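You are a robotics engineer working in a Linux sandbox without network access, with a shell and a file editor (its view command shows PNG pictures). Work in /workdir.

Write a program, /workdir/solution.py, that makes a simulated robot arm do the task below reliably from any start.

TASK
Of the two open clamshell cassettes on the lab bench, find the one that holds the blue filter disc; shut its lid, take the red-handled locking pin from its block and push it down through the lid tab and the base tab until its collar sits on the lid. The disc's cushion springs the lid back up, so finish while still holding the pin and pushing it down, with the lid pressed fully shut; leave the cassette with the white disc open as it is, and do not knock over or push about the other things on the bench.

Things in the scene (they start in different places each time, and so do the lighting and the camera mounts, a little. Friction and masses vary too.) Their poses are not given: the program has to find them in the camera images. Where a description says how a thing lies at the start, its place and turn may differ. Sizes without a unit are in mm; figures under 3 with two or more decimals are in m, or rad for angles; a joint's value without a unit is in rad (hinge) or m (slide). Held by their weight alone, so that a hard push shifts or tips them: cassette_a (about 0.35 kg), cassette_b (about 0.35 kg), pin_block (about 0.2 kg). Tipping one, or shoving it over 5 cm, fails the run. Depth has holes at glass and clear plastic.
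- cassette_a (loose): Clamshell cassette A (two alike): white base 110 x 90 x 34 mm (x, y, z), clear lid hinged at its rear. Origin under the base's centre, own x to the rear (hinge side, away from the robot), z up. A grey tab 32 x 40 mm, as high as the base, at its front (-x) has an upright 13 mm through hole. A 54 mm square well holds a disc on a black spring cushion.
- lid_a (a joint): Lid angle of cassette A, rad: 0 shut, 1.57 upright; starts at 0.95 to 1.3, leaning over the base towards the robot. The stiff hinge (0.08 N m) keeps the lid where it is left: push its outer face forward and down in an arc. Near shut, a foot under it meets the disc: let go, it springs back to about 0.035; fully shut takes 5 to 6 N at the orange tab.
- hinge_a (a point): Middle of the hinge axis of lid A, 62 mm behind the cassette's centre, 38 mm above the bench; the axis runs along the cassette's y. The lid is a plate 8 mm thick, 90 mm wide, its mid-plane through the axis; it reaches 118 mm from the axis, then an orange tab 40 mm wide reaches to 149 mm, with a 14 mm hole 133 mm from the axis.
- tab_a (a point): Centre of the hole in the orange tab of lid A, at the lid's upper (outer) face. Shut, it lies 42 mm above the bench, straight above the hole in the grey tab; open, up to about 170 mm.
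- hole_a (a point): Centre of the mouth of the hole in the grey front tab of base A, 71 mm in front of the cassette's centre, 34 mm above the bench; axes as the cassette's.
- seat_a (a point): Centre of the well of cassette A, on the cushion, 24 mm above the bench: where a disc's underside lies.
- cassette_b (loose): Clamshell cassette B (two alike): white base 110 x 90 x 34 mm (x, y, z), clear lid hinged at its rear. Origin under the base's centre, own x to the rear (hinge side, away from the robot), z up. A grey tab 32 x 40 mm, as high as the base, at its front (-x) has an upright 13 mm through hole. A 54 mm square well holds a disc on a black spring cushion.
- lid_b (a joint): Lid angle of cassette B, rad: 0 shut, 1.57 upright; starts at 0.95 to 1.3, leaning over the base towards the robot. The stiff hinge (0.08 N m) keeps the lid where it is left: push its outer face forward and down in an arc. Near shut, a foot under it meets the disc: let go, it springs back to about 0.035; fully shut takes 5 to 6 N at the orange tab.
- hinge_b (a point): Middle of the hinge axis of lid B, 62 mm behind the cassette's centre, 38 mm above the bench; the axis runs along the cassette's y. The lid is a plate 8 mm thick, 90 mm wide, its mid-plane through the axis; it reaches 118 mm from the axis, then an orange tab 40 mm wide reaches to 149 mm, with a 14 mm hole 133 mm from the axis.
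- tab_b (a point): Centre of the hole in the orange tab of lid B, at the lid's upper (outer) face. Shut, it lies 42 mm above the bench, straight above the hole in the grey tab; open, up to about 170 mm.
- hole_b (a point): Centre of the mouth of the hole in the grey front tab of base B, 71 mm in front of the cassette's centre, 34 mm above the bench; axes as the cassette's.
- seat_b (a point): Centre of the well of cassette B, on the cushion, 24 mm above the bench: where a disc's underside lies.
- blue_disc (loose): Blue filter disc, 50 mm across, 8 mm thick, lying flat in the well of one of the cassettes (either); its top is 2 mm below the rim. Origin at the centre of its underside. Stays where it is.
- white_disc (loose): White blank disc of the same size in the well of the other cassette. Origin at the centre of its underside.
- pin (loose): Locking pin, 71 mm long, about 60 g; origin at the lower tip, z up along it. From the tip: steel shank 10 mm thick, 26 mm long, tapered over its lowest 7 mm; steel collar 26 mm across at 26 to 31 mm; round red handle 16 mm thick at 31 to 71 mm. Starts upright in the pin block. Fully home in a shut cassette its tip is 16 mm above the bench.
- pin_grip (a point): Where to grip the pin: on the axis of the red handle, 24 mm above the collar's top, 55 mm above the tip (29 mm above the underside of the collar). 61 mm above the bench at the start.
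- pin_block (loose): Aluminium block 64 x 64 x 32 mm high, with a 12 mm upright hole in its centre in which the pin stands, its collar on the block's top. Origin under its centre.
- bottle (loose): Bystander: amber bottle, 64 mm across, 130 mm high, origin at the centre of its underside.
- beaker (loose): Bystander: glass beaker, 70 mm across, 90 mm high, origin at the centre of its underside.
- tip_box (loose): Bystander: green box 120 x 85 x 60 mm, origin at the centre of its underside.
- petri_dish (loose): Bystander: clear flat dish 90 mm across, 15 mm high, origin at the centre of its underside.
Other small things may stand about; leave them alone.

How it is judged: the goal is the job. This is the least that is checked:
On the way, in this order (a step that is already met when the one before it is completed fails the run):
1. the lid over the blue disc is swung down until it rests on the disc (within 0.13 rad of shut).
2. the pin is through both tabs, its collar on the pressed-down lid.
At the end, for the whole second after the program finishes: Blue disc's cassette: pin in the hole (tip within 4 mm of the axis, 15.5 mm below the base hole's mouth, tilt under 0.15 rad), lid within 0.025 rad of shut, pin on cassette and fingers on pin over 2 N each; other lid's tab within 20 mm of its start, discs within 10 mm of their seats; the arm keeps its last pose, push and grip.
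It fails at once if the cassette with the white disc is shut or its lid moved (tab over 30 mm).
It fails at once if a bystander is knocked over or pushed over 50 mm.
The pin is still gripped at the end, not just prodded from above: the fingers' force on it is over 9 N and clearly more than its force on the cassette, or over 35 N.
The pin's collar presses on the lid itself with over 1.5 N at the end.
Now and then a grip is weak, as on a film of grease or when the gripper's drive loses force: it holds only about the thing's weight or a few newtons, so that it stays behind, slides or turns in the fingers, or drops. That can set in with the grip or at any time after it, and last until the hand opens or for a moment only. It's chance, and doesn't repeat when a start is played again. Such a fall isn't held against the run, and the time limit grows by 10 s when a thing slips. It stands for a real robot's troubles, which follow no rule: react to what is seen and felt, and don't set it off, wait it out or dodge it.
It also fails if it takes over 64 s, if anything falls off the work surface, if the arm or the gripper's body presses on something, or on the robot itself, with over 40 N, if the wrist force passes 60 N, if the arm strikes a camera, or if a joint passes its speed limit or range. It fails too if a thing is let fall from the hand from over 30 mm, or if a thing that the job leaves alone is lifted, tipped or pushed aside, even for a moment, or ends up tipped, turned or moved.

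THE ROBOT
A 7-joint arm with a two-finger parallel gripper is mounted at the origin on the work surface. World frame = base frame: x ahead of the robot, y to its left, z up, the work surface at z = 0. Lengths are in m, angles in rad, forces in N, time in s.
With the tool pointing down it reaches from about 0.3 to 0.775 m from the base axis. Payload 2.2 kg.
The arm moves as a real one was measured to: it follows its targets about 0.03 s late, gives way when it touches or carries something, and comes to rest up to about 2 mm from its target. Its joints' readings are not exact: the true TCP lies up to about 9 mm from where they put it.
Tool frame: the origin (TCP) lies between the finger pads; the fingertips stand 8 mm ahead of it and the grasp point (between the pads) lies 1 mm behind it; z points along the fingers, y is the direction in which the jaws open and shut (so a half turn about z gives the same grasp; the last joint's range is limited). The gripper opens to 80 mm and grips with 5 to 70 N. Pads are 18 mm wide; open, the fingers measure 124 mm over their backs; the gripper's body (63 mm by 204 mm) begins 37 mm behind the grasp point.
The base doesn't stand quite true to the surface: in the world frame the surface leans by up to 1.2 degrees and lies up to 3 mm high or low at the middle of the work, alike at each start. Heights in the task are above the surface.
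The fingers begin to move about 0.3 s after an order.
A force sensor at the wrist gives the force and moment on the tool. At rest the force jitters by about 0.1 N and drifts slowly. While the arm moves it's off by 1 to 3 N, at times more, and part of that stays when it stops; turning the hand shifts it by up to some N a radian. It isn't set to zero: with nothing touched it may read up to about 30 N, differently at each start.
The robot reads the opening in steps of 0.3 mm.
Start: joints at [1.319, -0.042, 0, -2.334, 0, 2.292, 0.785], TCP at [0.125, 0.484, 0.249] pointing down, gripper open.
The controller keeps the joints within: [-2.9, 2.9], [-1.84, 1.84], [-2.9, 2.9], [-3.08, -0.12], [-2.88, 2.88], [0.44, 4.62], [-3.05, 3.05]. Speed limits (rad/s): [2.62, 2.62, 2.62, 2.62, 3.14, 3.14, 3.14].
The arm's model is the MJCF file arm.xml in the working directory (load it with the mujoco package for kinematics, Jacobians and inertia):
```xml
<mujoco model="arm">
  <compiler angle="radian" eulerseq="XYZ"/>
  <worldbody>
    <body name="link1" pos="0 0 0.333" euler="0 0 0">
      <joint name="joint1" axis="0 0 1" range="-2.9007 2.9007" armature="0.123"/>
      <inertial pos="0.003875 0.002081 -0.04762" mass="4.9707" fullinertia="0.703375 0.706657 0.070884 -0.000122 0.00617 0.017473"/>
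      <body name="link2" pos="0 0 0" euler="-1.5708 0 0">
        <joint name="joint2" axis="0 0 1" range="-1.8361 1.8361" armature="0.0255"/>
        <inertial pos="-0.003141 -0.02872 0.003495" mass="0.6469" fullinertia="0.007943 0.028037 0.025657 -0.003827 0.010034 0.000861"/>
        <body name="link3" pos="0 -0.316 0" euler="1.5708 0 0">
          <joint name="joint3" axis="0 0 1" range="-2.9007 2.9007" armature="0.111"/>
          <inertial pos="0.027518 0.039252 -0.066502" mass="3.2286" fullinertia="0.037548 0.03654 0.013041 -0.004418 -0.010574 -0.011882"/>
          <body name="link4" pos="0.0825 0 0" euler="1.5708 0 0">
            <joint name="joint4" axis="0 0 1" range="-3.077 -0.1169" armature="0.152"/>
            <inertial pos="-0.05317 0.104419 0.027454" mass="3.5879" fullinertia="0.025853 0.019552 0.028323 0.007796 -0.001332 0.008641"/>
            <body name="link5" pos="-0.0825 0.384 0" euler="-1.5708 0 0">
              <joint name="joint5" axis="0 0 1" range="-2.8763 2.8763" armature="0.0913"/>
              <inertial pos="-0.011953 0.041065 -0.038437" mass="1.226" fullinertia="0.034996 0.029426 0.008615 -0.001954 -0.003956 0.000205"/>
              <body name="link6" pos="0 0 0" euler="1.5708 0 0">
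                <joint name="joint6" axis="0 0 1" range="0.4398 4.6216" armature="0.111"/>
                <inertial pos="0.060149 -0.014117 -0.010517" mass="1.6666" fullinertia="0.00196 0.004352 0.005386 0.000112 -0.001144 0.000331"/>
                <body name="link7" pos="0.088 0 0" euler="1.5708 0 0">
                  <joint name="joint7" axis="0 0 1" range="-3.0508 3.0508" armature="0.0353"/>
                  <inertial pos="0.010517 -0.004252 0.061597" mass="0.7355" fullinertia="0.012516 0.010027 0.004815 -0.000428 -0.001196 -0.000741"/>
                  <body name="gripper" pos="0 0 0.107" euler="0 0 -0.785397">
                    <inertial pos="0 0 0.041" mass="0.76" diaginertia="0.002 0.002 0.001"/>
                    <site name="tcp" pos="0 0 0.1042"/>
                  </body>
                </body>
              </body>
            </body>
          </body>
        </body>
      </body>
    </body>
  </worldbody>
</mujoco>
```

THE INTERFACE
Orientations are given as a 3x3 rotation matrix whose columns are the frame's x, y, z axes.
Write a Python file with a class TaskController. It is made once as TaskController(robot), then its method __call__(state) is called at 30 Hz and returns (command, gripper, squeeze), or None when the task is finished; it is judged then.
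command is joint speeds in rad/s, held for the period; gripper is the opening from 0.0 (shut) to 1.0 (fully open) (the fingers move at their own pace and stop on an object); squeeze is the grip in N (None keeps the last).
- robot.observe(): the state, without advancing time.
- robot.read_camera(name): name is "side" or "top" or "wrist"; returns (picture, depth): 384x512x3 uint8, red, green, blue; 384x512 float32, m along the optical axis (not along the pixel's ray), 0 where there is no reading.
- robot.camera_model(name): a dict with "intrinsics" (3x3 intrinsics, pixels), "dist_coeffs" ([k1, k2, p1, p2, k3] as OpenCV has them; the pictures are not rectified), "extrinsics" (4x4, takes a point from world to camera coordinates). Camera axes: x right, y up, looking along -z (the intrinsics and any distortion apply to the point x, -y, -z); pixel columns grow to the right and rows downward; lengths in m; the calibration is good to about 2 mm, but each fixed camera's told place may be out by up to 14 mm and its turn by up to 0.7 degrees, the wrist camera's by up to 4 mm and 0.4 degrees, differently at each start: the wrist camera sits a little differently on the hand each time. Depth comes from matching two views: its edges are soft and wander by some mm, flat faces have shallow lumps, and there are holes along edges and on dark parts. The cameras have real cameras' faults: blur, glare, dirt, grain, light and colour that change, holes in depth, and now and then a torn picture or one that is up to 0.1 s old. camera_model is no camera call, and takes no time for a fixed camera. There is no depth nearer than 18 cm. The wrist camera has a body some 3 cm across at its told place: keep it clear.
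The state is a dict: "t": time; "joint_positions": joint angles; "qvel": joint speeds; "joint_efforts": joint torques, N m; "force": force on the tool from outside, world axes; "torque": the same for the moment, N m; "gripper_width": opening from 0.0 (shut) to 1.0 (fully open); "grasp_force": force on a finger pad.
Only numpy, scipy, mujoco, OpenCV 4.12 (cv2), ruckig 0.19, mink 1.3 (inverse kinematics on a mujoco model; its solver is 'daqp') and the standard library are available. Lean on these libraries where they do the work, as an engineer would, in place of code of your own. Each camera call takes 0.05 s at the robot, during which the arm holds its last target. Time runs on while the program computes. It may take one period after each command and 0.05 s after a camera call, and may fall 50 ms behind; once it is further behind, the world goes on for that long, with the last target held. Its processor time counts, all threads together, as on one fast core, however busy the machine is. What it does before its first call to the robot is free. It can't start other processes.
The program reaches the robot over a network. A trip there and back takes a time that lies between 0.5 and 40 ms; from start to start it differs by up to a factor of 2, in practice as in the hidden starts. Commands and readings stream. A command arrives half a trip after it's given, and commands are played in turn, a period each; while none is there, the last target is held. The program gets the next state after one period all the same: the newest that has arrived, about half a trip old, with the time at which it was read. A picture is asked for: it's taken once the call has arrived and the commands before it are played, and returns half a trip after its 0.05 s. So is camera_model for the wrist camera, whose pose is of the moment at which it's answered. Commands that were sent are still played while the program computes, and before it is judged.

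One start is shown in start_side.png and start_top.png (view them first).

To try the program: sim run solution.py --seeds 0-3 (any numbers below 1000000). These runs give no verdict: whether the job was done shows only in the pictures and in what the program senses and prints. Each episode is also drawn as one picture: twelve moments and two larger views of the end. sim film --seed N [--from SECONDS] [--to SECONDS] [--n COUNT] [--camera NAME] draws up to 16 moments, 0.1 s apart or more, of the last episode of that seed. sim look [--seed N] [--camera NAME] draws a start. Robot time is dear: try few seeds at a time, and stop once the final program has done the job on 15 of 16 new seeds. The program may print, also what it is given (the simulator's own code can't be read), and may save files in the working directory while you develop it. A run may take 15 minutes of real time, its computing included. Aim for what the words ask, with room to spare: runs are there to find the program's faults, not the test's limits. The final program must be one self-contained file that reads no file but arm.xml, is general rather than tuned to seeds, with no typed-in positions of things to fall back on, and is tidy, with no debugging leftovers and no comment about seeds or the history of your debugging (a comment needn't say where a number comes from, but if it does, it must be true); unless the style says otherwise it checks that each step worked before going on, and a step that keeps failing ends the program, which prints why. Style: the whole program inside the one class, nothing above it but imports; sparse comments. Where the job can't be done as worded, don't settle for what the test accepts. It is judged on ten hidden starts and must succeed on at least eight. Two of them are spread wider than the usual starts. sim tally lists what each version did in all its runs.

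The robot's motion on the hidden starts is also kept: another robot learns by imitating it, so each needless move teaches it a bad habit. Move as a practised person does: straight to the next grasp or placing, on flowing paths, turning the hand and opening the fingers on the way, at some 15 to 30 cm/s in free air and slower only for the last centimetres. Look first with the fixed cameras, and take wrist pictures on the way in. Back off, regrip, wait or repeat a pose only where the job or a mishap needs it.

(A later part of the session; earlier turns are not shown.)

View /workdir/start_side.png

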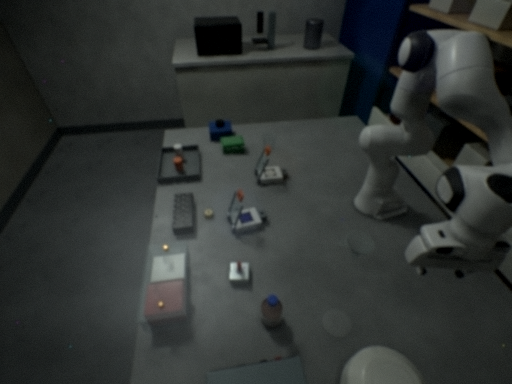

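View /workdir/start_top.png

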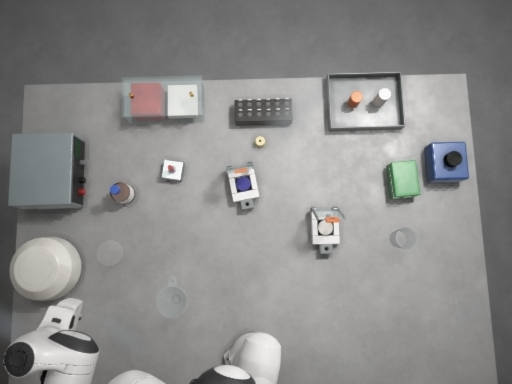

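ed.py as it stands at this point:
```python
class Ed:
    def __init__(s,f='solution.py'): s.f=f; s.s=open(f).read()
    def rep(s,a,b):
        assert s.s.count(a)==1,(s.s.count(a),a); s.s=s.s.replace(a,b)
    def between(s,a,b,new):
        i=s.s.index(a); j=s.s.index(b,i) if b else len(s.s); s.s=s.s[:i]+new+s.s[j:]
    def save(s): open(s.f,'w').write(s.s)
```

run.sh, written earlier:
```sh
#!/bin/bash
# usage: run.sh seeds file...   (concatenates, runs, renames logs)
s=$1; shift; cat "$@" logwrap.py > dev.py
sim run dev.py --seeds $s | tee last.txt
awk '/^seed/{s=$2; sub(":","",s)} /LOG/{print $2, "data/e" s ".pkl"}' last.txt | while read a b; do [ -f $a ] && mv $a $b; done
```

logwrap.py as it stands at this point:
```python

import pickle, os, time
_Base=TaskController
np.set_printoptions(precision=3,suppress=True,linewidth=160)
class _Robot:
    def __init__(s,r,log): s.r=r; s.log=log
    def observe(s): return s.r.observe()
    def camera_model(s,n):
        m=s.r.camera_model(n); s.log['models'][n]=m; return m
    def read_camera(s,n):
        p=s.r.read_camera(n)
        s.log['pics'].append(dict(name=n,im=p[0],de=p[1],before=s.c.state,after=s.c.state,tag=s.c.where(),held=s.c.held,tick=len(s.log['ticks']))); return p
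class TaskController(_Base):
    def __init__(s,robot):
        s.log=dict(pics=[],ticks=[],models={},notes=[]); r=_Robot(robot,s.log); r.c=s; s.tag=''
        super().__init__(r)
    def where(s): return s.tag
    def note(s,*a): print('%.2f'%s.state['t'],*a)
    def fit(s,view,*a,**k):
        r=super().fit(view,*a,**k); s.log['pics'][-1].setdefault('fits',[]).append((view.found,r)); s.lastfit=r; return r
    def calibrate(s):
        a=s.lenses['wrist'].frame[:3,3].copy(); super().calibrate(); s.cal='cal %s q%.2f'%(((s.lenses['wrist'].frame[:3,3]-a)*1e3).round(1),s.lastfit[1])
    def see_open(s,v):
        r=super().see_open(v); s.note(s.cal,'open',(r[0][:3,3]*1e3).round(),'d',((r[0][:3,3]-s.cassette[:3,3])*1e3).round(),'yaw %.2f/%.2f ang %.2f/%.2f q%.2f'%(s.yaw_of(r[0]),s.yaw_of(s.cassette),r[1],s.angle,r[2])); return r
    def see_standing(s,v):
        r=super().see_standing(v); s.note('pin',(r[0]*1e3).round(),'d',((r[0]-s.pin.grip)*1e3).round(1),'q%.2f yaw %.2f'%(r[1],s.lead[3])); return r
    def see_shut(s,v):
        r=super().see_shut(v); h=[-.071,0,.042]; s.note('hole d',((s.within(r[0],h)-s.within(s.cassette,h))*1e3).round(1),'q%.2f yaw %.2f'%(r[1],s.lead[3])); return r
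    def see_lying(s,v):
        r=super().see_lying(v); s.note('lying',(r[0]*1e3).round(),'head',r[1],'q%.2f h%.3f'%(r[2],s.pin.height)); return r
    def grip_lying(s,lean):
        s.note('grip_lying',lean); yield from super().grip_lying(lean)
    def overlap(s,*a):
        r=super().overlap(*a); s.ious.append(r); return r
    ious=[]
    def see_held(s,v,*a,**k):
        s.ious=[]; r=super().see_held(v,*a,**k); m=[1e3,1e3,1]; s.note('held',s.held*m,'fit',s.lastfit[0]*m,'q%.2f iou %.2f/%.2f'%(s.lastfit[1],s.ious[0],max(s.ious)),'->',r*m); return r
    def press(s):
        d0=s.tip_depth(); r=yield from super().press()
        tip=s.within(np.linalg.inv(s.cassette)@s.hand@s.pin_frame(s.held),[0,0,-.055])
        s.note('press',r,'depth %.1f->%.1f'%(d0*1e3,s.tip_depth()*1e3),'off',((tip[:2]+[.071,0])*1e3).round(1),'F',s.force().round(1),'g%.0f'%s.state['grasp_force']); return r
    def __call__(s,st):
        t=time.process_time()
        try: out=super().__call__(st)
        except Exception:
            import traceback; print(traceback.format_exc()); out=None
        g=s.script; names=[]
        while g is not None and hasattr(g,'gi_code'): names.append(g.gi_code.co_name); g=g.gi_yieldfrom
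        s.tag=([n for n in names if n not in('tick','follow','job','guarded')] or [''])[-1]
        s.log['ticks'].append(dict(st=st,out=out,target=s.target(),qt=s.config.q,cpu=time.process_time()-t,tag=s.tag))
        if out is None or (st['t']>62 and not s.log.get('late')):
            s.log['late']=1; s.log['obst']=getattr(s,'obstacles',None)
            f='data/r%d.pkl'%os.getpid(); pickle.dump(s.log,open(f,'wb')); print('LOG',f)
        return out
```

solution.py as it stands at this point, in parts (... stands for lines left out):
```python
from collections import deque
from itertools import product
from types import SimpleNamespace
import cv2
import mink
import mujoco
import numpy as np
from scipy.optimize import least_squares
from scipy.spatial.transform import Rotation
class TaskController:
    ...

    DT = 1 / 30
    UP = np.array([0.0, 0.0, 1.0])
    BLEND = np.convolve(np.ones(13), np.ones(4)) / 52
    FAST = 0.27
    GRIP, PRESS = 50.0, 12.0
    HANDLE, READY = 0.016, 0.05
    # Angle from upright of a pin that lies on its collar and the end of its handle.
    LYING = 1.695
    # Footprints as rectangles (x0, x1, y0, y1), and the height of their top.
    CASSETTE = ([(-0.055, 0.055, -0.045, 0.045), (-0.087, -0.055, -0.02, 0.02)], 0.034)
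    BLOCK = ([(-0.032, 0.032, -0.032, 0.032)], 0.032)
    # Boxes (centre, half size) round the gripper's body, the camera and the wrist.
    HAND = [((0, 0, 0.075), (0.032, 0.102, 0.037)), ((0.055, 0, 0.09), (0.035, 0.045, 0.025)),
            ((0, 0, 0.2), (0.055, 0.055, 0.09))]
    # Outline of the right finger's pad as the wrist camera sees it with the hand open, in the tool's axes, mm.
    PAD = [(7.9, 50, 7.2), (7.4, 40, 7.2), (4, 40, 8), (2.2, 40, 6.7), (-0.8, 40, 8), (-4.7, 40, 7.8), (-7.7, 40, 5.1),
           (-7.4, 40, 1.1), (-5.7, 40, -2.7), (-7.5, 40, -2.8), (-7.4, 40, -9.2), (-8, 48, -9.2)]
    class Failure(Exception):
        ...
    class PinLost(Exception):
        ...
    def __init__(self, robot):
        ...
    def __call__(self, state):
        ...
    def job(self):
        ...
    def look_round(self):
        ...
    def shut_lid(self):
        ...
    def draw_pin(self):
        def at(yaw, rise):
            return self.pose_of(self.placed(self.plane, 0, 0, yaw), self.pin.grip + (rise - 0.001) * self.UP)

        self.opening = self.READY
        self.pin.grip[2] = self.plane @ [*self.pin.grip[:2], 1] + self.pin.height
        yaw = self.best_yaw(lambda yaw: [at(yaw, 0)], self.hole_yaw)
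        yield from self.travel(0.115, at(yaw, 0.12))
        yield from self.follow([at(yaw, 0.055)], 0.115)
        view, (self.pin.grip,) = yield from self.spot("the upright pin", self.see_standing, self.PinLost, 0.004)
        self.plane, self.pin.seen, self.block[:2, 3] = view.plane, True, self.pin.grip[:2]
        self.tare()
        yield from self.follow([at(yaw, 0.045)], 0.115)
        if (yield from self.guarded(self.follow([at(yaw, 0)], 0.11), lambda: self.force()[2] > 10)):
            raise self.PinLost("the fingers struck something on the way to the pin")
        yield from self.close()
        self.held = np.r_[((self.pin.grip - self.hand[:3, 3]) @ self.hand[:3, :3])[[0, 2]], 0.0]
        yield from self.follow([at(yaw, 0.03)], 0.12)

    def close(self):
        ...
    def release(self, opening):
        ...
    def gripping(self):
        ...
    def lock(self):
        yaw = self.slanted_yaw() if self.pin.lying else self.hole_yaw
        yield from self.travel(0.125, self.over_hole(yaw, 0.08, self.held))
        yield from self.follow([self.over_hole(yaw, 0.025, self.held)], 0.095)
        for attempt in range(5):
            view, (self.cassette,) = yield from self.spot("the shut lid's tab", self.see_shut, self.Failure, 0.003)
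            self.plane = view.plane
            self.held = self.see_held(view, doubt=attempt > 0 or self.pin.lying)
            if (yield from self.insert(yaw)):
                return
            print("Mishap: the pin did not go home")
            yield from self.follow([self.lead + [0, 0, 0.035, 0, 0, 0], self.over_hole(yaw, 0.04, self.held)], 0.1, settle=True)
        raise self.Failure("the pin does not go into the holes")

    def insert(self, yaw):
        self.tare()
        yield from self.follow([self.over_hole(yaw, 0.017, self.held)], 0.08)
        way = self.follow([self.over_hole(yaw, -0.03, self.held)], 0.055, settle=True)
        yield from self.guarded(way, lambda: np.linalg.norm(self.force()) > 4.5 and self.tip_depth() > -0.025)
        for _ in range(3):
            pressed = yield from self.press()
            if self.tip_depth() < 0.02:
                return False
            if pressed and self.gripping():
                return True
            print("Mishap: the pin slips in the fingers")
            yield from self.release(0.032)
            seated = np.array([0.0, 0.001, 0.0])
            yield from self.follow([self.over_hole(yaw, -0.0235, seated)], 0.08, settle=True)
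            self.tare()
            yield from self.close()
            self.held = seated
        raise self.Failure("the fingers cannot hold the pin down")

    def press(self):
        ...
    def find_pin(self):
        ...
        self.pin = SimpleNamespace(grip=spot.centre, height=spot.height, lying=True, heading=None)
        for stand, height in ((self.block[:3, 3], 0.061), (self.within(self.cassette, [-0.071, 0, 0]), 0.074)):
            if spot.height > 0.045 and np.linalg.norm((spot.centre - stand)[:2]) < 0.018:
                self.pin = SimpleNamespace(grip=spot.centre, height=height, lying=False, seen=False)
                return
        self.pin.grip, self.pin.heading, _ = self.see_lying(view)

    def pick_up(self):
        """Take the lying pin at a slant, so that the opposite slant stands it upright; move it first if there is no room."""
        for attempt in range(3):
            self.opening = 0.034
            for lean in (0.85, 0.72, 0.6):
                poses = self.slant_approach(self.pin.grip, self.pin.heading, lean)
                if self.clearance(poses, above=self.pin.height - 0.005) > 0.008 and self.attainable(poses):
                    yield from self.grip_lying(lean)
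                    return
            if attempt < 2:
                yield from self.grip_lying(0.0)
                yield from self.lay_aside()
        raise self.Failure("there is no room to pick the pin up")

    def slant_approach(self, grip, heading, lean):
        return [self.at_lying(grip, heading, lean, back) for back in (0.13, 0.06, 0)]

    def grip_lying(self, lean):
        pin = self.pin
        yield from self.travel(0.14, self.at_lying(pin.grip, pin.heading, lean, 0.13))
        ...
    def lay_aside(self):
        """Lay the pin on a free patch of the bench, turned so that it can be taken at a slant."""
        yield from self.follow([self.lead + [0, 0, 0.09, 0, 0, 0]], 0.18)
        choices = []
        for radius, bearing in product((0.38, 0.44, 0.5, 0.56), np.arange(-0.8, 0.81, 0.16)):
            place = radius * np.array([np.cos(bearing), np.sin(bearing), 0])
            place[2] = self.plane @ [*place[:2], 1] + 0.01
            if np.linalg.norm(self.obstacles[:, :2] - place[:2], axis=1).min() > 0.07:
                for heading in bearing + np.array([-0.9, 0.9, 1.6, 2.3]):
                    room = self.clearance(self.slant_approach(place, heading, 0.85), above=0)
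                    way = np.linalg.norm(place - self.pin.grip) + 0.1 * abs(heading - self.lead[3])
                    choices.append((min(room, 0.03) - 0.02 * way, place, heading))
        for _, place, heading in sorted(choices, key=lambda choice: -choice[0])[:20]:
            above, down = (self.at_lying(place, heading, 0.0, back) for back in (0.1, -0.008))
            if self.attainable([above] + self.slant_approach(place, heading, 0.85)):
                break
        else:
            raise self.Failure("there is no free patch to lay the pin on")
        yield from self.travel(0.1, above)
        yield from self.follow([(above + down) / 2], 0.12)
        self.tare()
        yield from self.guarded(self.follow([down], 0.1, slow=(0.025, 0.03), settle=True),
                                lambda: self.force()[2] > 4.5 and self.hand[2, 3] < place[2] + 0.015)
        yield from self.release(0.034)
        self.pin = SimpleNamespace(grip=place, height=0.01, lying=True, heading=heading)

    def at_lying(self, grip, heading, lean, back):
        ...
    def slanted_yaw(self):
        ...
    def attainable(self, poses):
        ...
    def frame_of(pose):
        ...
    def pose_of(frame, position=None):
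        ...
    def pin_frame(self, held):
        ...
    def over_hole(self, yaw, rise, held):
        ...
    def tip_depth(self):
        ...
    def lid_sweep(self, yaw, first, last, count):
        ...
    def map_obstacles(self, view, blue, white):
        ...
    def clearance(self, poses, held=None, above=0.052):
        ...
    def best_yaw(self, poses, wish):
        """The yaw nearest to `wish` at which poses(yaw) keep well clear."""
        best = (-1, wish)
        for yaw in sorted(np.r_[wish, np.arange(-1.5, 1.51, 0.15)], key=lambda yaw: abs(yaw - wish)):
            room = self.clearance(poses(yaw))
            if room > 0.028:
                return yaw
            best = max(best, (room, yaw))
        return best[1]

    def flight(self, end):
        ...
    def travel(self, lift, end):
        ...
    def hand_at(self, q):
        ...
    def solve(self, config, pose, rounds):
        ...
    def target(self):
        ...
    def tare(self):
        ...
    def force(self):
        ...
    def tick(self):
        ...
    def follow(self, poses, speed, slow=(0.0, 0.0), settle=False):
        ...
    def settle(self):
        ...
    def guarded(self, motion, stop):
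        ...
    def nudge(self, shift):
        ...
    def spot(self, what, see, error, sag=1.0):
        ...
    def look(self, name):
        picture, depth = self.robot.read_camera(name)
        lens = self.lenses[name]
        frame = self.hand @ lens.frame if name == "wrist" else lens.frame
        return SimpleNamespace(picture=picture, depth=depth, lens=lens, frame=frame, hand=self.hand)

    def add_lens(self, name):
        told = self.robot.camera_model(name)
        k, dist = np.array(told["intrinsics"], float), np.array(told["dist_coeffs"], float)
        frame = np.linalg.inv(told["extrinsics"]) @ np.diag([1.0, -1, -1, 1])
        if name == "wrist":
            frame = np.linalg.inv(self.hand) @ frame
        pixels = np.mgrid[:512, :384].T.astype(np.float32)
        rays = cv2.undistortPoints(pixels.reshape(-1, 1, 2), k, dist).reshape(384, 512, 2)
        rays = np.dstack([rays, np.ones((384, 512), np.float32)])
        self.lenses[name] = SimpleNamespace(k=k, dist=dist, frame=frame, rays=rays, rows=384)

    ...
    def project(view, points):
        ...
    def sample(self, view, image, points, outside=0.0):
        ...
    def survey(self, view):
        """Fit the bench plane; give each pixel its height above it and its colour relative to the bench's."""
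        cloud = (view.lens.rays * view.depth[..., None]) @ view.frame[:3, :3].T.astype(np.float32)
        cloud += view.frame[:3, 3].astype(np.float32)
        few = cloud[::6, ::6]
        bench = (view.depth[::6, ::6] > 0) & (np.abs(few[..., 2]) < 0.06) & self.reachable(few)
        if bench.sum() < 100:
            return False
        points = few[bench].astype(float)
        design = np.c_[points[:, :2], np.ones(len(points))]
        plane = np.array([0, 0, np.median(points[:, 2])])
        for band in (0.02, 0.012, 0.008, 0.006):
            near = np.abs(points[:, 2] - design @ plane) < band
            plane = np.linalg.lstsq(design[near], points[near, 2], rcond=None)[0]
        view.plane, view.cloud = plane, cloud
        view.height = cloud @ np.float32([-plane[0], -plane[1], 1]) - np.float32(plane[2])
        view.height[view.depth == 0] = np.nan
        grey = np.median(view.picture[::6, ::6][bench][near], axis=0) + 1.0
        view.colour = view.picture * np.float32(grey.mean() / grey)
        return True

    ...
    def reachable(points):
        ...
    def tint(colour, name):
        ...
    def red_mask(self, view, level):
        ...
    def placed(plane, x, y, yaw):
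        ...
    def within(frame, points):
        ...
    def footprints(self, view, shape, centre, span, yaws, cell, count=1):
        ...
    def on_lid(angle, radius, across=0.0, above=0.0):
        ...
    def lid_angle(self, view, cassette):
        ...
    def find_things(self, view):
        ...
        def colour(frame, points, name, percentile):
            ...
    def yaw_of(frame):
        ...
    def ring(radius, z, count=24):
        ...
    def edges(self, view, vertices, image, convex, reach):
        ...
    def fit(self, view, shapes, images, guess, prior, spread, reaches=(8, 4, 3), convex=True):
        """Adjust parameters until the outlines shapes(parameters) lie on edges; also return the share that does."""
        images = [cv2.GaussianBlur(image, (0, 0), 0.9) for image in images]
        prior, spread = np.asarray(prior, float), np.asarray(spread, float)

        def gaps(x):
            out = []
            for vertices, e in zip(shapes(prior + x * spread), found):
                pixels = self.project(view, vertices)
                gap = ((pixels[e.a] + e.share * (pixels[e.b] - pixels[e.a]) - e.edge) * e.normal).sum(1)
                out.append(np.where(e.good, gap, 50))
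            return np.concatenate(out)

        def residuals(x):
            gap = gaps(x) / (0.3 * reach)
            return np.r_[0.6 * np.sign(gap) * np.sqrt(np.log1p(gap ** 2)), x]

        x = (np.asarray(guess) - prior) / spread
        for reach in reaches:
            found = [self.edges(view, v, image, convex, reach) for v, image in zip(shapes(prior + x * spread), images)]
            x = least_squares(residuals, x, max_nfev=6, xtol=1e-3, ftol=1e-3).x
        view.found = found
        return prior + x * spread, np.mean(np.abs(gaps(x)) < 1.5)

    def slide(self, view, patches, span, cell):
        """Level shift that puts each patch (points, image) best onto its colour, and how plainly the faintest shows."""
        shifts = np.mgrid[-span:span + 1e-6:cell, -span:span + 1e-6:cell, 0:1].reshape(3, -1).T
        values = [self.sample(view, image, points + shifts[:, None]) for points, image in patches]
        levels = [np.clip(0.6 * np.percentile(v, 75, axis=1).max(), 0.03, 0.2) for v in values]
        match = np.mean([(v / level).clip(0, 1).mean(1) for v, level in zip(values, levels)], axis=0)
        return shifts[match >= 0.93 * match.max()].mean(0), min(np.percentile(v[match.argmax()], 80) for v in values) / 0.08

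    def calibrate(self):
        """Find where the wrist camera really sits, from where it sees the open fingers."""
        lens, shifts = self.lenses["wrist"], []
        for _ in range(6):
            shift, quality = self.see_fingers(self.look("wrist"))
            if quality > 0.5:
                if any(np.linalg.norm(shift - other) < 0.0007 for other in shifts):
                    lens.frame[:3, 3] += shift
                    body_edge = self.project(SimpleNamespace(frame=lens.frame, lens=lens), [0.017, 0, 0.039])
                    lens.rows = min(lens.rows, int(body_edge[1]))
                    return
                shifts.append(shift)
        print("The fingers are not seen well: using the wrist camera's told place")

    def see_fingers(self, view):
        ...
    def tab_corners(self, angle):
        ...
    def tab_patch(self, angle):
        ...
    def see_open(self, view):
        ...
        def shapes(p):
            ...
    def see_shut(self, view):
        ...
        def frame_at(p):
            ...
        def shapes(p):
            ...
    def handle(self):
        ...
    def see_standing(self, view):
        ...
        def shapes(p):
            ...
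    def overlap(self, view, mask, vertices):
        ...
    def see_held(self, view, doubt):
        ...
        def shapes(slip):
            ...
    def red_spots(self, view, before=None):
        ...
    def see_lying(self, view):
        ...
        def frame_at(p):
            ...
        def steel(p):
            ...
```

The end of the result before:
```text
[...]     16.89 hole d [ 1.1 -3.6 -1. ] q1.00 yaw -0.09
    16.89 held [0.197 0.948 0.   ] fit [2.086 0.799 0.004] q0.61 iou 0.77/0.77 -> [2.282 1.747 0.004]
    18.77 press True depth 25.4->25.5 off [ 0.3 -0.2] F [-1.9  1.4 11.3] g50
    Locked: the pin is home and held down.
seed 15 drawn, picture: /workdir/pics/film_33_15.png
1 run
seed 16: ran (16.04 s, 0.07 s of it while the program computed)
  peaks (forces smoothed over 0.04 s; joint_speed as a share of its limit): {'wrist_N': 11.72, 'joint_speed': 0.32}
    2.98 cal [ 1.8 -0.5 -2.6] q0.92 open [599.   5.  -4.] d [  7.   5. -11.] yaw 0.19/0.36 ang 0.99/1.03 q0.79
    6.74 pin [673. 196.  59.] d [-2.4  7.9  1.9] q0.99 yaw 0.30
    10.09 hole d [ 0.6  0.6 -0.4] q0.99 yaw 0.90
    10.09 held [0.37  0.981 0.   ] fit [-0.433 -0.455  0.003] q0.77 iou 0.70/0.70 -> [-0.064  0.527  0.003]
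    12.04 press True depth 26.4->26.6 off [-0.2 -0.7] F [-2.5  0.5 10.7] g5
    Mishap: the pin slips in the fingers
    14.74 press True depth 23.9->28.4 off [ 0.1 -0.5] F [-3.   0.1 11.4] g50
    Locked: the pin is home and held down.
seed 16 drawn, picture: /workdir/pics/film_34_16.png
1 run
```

```bash
cd /workdir; python - <<'E'
from ed import Ed
e=Ed()
e.between("    def pick_up","    def slant_approach",'''    def pick_up(self):
        """Take the lying pin at a slant, so that the opposite slant stands it upright; move it first if there is no room."""
        self.opening = 0.034
        for lean in (self.LEAN, 0.72, 0.6):
            poses = self.slant_approach(self.pin.grip, self.pin.heading, lean)
            if self.clearance(poses, above=self.pin.height - 0.005) > 0.008 and self.attainable(poses):
                break
        else:
            yield from self.grip_lying(0.0)
            yield from self.lay_aside()
            lean = self.LEAN
        yield from self.grip_lying(lean)

''')
e.s=e.s.replace("heading, 0.85)","heading, self.LEAN)")
e.rep('''    # Angle from upright of a pin that lies on its collar and the end of its handle.
    LYING = 1.695
''','''    # Angle from upright of a pin that lies on its collar and the end of its handle, and the hand's slant to take it.
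    LYING, LEAN = 1.695, 0.85
''')
e.rep("self.travel(0.125, self.over_hole","self.travel(0.135, self.over_hole")
e.between("    def spot(","    def look(",'''    def spot(self, what, see, error, floor=None):
        """Find something with the wrist camera; if the picture is no good, come to rest and try other viewpoints."""
        for attempt in range(6):
            view = self.look("wrist")
            if self.survey(view):
                # On the way down, a picture that shows the bench below the point `floor` may be an old one.
                if attempt == 0 and floor is not None and view.plane @ [*floor[:2], 1] < floor[2]:
                    yield from self.tick()
                    continue
                *found, quality = see(view)
                if quality > 0.4:
                    return view, found
            if attempt in (1, 3):
                aside = self.within(self.frame_of(self.lead), [-0.015, 0.01 * (2 - attempt), 0])
                yield from self.follow([np.r_[aside[:2], self.lead[2] + 0.025, self.lead[3:]]], 0.1)
            yield from self.settle()
        raise error(f"the wrist camera does not find {what}")

''')
e.rep('''        view, (self.pin.grip,) = yield from self.spot("the upright pin", self.see_standing, self.PinLost, 0.004)''',
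'''        floor = self.pin.grip - (self.pin.height + 0.004) * self.UP
        view, (self.pin.grip,) = yield from self.spot("the upright pin", self.see_standing, self.PinLost, floor)''')
e.rep('''            view, (self.cassette,) = yield from self.spot("the shut lid's tab", self.see_shut, self.Failure, 0.003)''',
'''            floor = self.within(self.cassette, [-0.071, 0, -0.003])
            view, (self.cassette,) = yield from self.spot("the shut lid's tab", self.see_shut, self.Failure, floor)''')
e.rep('''            if self.tip_depth() < 0.02:
                return False
            if pressed and self.gripping():
                return True
''','''            pushed_to = self.tip_depth()
            seen = self.see_held(self.look("wrist"), doubt=False)
            slid = np.linalg.norm((seen - self.held)[:2]) > 0.006
            if slid:
                self.held = seen
            if min(pushed_to, self.tip_depth() + 0.004) < 0.02:
                return False
            if pressed and self.gripping() and not slid:
                return True
''')
e.rep("-0.0235, seated","-0.022, seated")
e.rep('''        lens = self.lenses[name]
        frame = self.hand @ lens.frame if name == "wrist" else lens.frame
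        return SimpleNamespace(picture=picture, depth=depth, lens=lens, frame=frame, hand=self.hand)''','''        lens = self.lenses[name]
        frame = self.hand @ lens.frame if name == "wrist" else lens.frame
        return SimpleNamespace(picture=picture, colour=picture * lens.balance, depth=depth, lens=lens, frame=frame, hand=self.hand)''')
e.rep("rays=rays, rows=384)","rays=rays, rows=384, balance=np.ones(3, np.float32))")
e.rep("        view.colour = view.picture * np.float32(grey.mean() / grey)\n","        view.lens.balance = np.float32(grey.mean() / grey)\n        view.colour = view.picture * view.lens.balance\n")
e.rep('''        best = (-1, wish)
        for yaw in sorted(np.r_[wish, np.arange(-1.5, 1.51, 0.15)], key=lambda yaw: abs(yaw - wish)):
''','''        x, y = poses(wish)[0][:2]
        yaws = np.r_[wish, np.arange(-1.65, 1.66, 0.15)]
        best = (-1, wish)
        for yaw in sorted(yaws[yaws > np.arctan2(y, x) - 2.1], key=lambda yaw: abs(yaw - wish)):
''')
e.rep("poses(yaw) keep well clear.","poses(yaw) keep well clear and the last joint stays in its range.")
e.rep("        view.found = found\n","")
e.save()
e=Ed('logwrap.py')
e.rep("r=super().fit(view,*a,**k); s.log['pics'][-1].setdefault('fits',[]).append((view.found,r))","s.E=[]; r=super().fit(view,*a,**k); s.log['pics'][-1].setdefault('fits',[]).append((s.E[-len(a[1]):],r))")
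e.rep("    def calibrate(","""    def edges(s,*a):
        r=super().edges(*a); s.E.append(r); return r
    def best_yaw(s,poses,wish):
        y=super().best_yaw(poses,wish); r=s.clearance(poses(y))
        if r<0.028 or y!=wish: s.note('yaw %.2f for %.2f room %.0f'%(y,wish,r*1e3))
        return y
    def calibrate(""")
e.save()
E
cat >> inject.py <<'E'
    def close(s):
        if MODE=='skew' and not s.done:
            u=(abs(s.state['force'][0])*1000)%1; w=(abs(s.state['force'][1])*1000)%1
            s.dz,s.dp=0.004+0.012*u,(w-.5)*.7; print('skew',s.dz,s.dp)
            s.back=s.lead.copy(); yield from s.follow([s.lead+[0,0,s.dz,0,s.dp,0]],.1,settle=True)
            yield from super().close()
            yield from s.follow([s.lead+[0,0,.035,0,0,0]],.1,settle=True)
            s.back[2]+=.06; yield from s.follow([s.back],.1,settle=True)
            s.pin.grip=s.within(s.hand,[0,0,.001]); s.done=True
        else: yield from super().close()
E
echo "MODE='skew'" > m_skew.py
./run.sh 17-20 solution.py m_skew.py inject.py | grep -v -e LOG -e printed -e drawn; ./run.sh 12,21,22 solution.py m_drop.py inject.py | grep -v -e LOG -e printed -e drawn
```

```text
seed 17: ran (14.67 s, 0.07 s of it while the program computed)
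  peaks (forces smoothed over 0.04 s; joint_speed as a share of its limit): {'wrist_N': 11.52, 'joint_speed': 0.21}
    2.49 cal [-2.4 -0.7 -3. ] q0.88 open [467. 161.  -2.] d [  7. -14.  -5.] yaw -0.09/-0.12 ang 1.10/1.10 q0.88
    5.98 pin [502.  20.  57.] d [ 6.4  3.2 -1.4] q0.93 yaw -0.12
    skew 0.01101221315562725 0.08713950164910783
    11.50 hole d [ 1.1 -0.4 -0.1] q0.91 yaw -0.12
    11.50 held [-0.  1.  0.] fit [ 0.322 -9.6   -0.049] q0.79 iou 0.56/0.80 -> [ 0.322 -8.6   -0.049]
    13.32 press True depth 25.0->25.0 off [ 1.  -0.1] F [-1.2 -2.5 11.2] g50
    13.32 held [ 0.322 -8.6   -0.049] fit [0.263 0.228 0.003] q0.53 iou 0.80/0.80 -> [ 0.574 -8.36  -0.046]
    Locked: the pin is home and held down.
seed 18: ran (18.3 s, 0.07 s of it while the program computed)
  peaks (forces smoothed over 0.04 s; joint_speed as a share of its limit): {'wrist_N': 11.82, 'joint_speed': 0.49}
    2.52 cal [ 2.3  0.8 -3. ] q0.90 open [528. 287.  -0.] d [-10.  -8.   0.] yaw -0.24/-0.27 ang 0.95/0.95 q0.78
    6.68 pin [524. -63.  56.] d [ 1.8 -1.2 -3.1] q0.93 yaw -0.27
    skew 0.0100956639449214 -0.3300124953831982
    14.07 hole d [0.5 2.3 0.2] q1.00 yaw -0.27
    14.07 held [0. 1. 0.] fit [-2.449 -7.65   0.353] q0.69 iou 0.47/0.70 -> [-2.449 -6.65   0.353]
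    16.95 press True depth 24.1->24.3 off [0.8 0.7] F [-2.2 -2.3 11.5] g50
    16.95 held [-2.449 -6.65   0.353] fit [0.099 0.154 0.004] q0.70 iou 0.66/0.66 -> [-2.303 -6.54   0.356]
    Locked: the pin is home and held down.
seed 19: ran (15.82 s, 0.07 s of it while the program computed)
  peaks (forces smoothed over 0.04 s; joint_speed as a share of its limit): {'wrist_N': 10.56, 'joint_speed': 0.23}
    3.28 cal [ 1.2 -1.8 -0.4] q0.93 open [600.  -3.  -5.] d [-18. -18.   3.] yaw -0.29/-0.24 ang 1.11/1.13 q0.83
    6.81 pin [588. 157.  59.] d [ 5.8 -0.   0.8] q0.96 yaw -0.24
    skew 0.006928646380172722 0.130666573048984
    12.36 hole d [-0.3 -1.1  0. ] q0.93 yaw -0.24
    12.36 held [0. 1. 0.] fit [ 0.659 -6.325 -0.099] q0.80 iou 0.62/0.82 -> [ 0.659 -5.325 -0.099]
    14.47 press True depth 25.4->25.7 off [ 0.4 -0.5] F [-1.6 -0.3 11.6] g50
    14.47 held [ 0.659 -5.325 -0.099] fit [0.292 0.106 0.004] q0.65 iou 0.74/0.74 -> [ 0.939 -5.191 -0.096]
    Locked: the pin is home and held down.
seed 20: ran (18.46 s, 0.07 s of it while the program computed)
  peaks (forces smoothed over 0.04 s; joint_speed as a share of its limit): {'wrist_N': 10.64, 'joint_speed': 0.59}
    3.62 cal [-0.5  0.4 -1.8] q0.96 open [ 595. -184.   -7.] d [ -8.  13. -18.] yaw 0.27/0.30 ang 1.19/1.17 q0.75
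    7.40 pin [512.  -8.  59.] d [ 3.  -0.7  0.1] q0.73 yaw 0.30
    skew 0.015259722819304444 -0.3443680751827742
    14.19 hole d [ 1.4 -1.4 -1.1] q1.00 yaw 0.30
    14.19 held [-0.  1.  0.] fit [ -4.372 -14.806   0.351] q0.56 iou 0.43/0.71 -> [ -4.372 -13.806   0.351]
    17.11 press True depth 25.2->25.5 off [ 1.2 -0.3] F [-2.2  0.6 11.2] g50
    17.11 held [ -4.372 -13.806   0.351] fit [-0.443 -0.219  0.004] q0.64 iou 0.64/0.69 -> [ -4.864 -13.859   0.355]
    Locked: the pin is home and held down.
4 run
seed 12: ran (32.77 s, 0.07 s of it while the program computed)
  peaks (forces smoothed over 0.04 s; joint_speed as a share of its limit): {'wrist_N': 11.69, 'joint_speed': 0.58}
    3.73 cal [-1.5 -0.  -2.7] q0.95 open [ 607. -157.   -9.] d [-6. -9. -4.] yaw -0.21/-0.18 ang 1.26/1.28 q0.87
    5.74 yaw -0.30 for -0.18 room 28
    8.71 pin [477. 359.  62.] d [-1.4 -2.3 -2. ] q0.98 yaw -0.30
    Mishap: the pin has left the fingers
    13.45 lying [463.  39.   5.] head 1.7097742366210167 q1.00 h0.010
    13.45 grip_lying 0.0
    15.83 lying [463.  35.   7.] head 1.724265032321839 q0.74 h0.010
    21.45 grip_lying 0.85
    23.82 lying [380.  10.   9.] head 1.579809726613036 q0.97 h0.010
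    29.37 hole d [ 0.8 -0.6 -0.4] q0.72 yaw 2.11
    29.37 held [-3.594 -3.584 -0.845] fit [ 1.198 -0.004 -0.034] q0.58 iou 0.75/0.75 -> [-2.796 -2.69  -0.879]
    31.42 press True depth 27.0->27.3 off [ 1. -1.] F [-3.   1.1 11.4] g50
    31.42 held [-2.796 -2.69  -0.879] fit [-0.649  0.765 -0.   ] q0.32 iou 0.74/0.74 -> [-3.799 -2.702 -0.879]
    Locked: the pin is home and held down.
seed 21: ran (18.53 s, 0.07 s of it while the program computed)
  peaks (forces smoothed over 0.04 s; joint_speed as a share of its limit): {'wrist_N': 11.85, 'joint_speed': 0.28}
    3.49 cal [-1.4  0.1 -1.5] q0.95 open [ 472. -184.   -8.] d [-20. -14. -20.] yaw -0.23/-0.24 ang 0.95/0.95 q0.95
    6.81 pin [451. -69.  56.] d [3.4 3.3 0.8] q0.95 yaw -0.24
    9.56 hole d [ 1.3  2.3 -0.2] q0.70 yaw -0.24
    9.56 held [-0.135  0.727  0.   ] fit [0.175 0.632 0.001] q0.69 iou 0.85/0.85 -> [0.04  1.359 0.001]
    Mishap: the pin has left the fingers
    12.81 pin [ 408. -168.   67.] d [-0.6  1.4  0.9] q0.86 yaw -0.24
    15.19 hole d [-0.1 -1.2  1. ] q0.81 yaw -0.24
    15.19 held [-0.004  0.769  0.   ] fit [ 0.296 -3.465  0.066] q0.81 iou 0.77/0.77 -> [ 0.291 -2.697  0.066]
    17.18 press True depth 26.4->26.5 off [ 0.8 -0.6] F [-2.2  1.4 11.9] g50
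    17.18 held [ 0.291 -2.697  0.066] fit [0.407 0.557 0.002] q0.81 iou 0.89/0.89 -> [ 0.734 -2.167  0.068]
    Locked: the pin is home and held down.
seed 22: ran (33.4 s, 0.08 s of it while the program computed)
  peaks (forces smoothed over 0.04 s; joint_speed as a share of its limit): {'wrist_N': 11.22, 'joint_speed': 0.59}
    3.54 cal [1.3 0.6 0.7] q0.98 open [ 551. -173.   -8.] d [ -2.   2. -13.] yaw 0.10/0.12 ang 1.13/1.13 q0.92
    7.26 pin [586.  26.  56.] d [-0.8  5.   1.1] q0.93 yaw 0.12
    10.47 hole d [0.7 2.2 0.2] q0.72 yaw 0.12
    Mishap: the pin is not to be seen in the fingers
    12.14 lying [ 438. -290.    1.] head -2.0572543450090426 q1.00 h0.010
    12.14 grip_lying 0.0
    14.62 lying [ 441. -281.    1.] head -2.0640165985358165 q0.73 h0.010
    21.61 grip_lying 0.85
    23.98 lying [ 409. -294.    2.] head 0.28590145364297676 q1.00 h0.010
    29.87 hole d [-0.9  1.2 -0.2] q0.95 yaw 2.09
    29.87 held [-3.723 -3.352 -0.845] fit [ 0.955  0.105 -0.088] q0.51 iou 0.76/0.76 -> [-3.167 -2.568 -0.933]
    32.05 press True depth 25.7->27.1 off [ 0.1 -0.6] F [-3.1  0.6 11.4] g50
    32.05 held [-3.167 -2.568 -0.933] fit [0.94  1.236 0.001] q0.45 iou 0.72/0.72 -> [-3.6   -1.076 -0.932]
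    Locked: the pin is home and held down.
3 run
```

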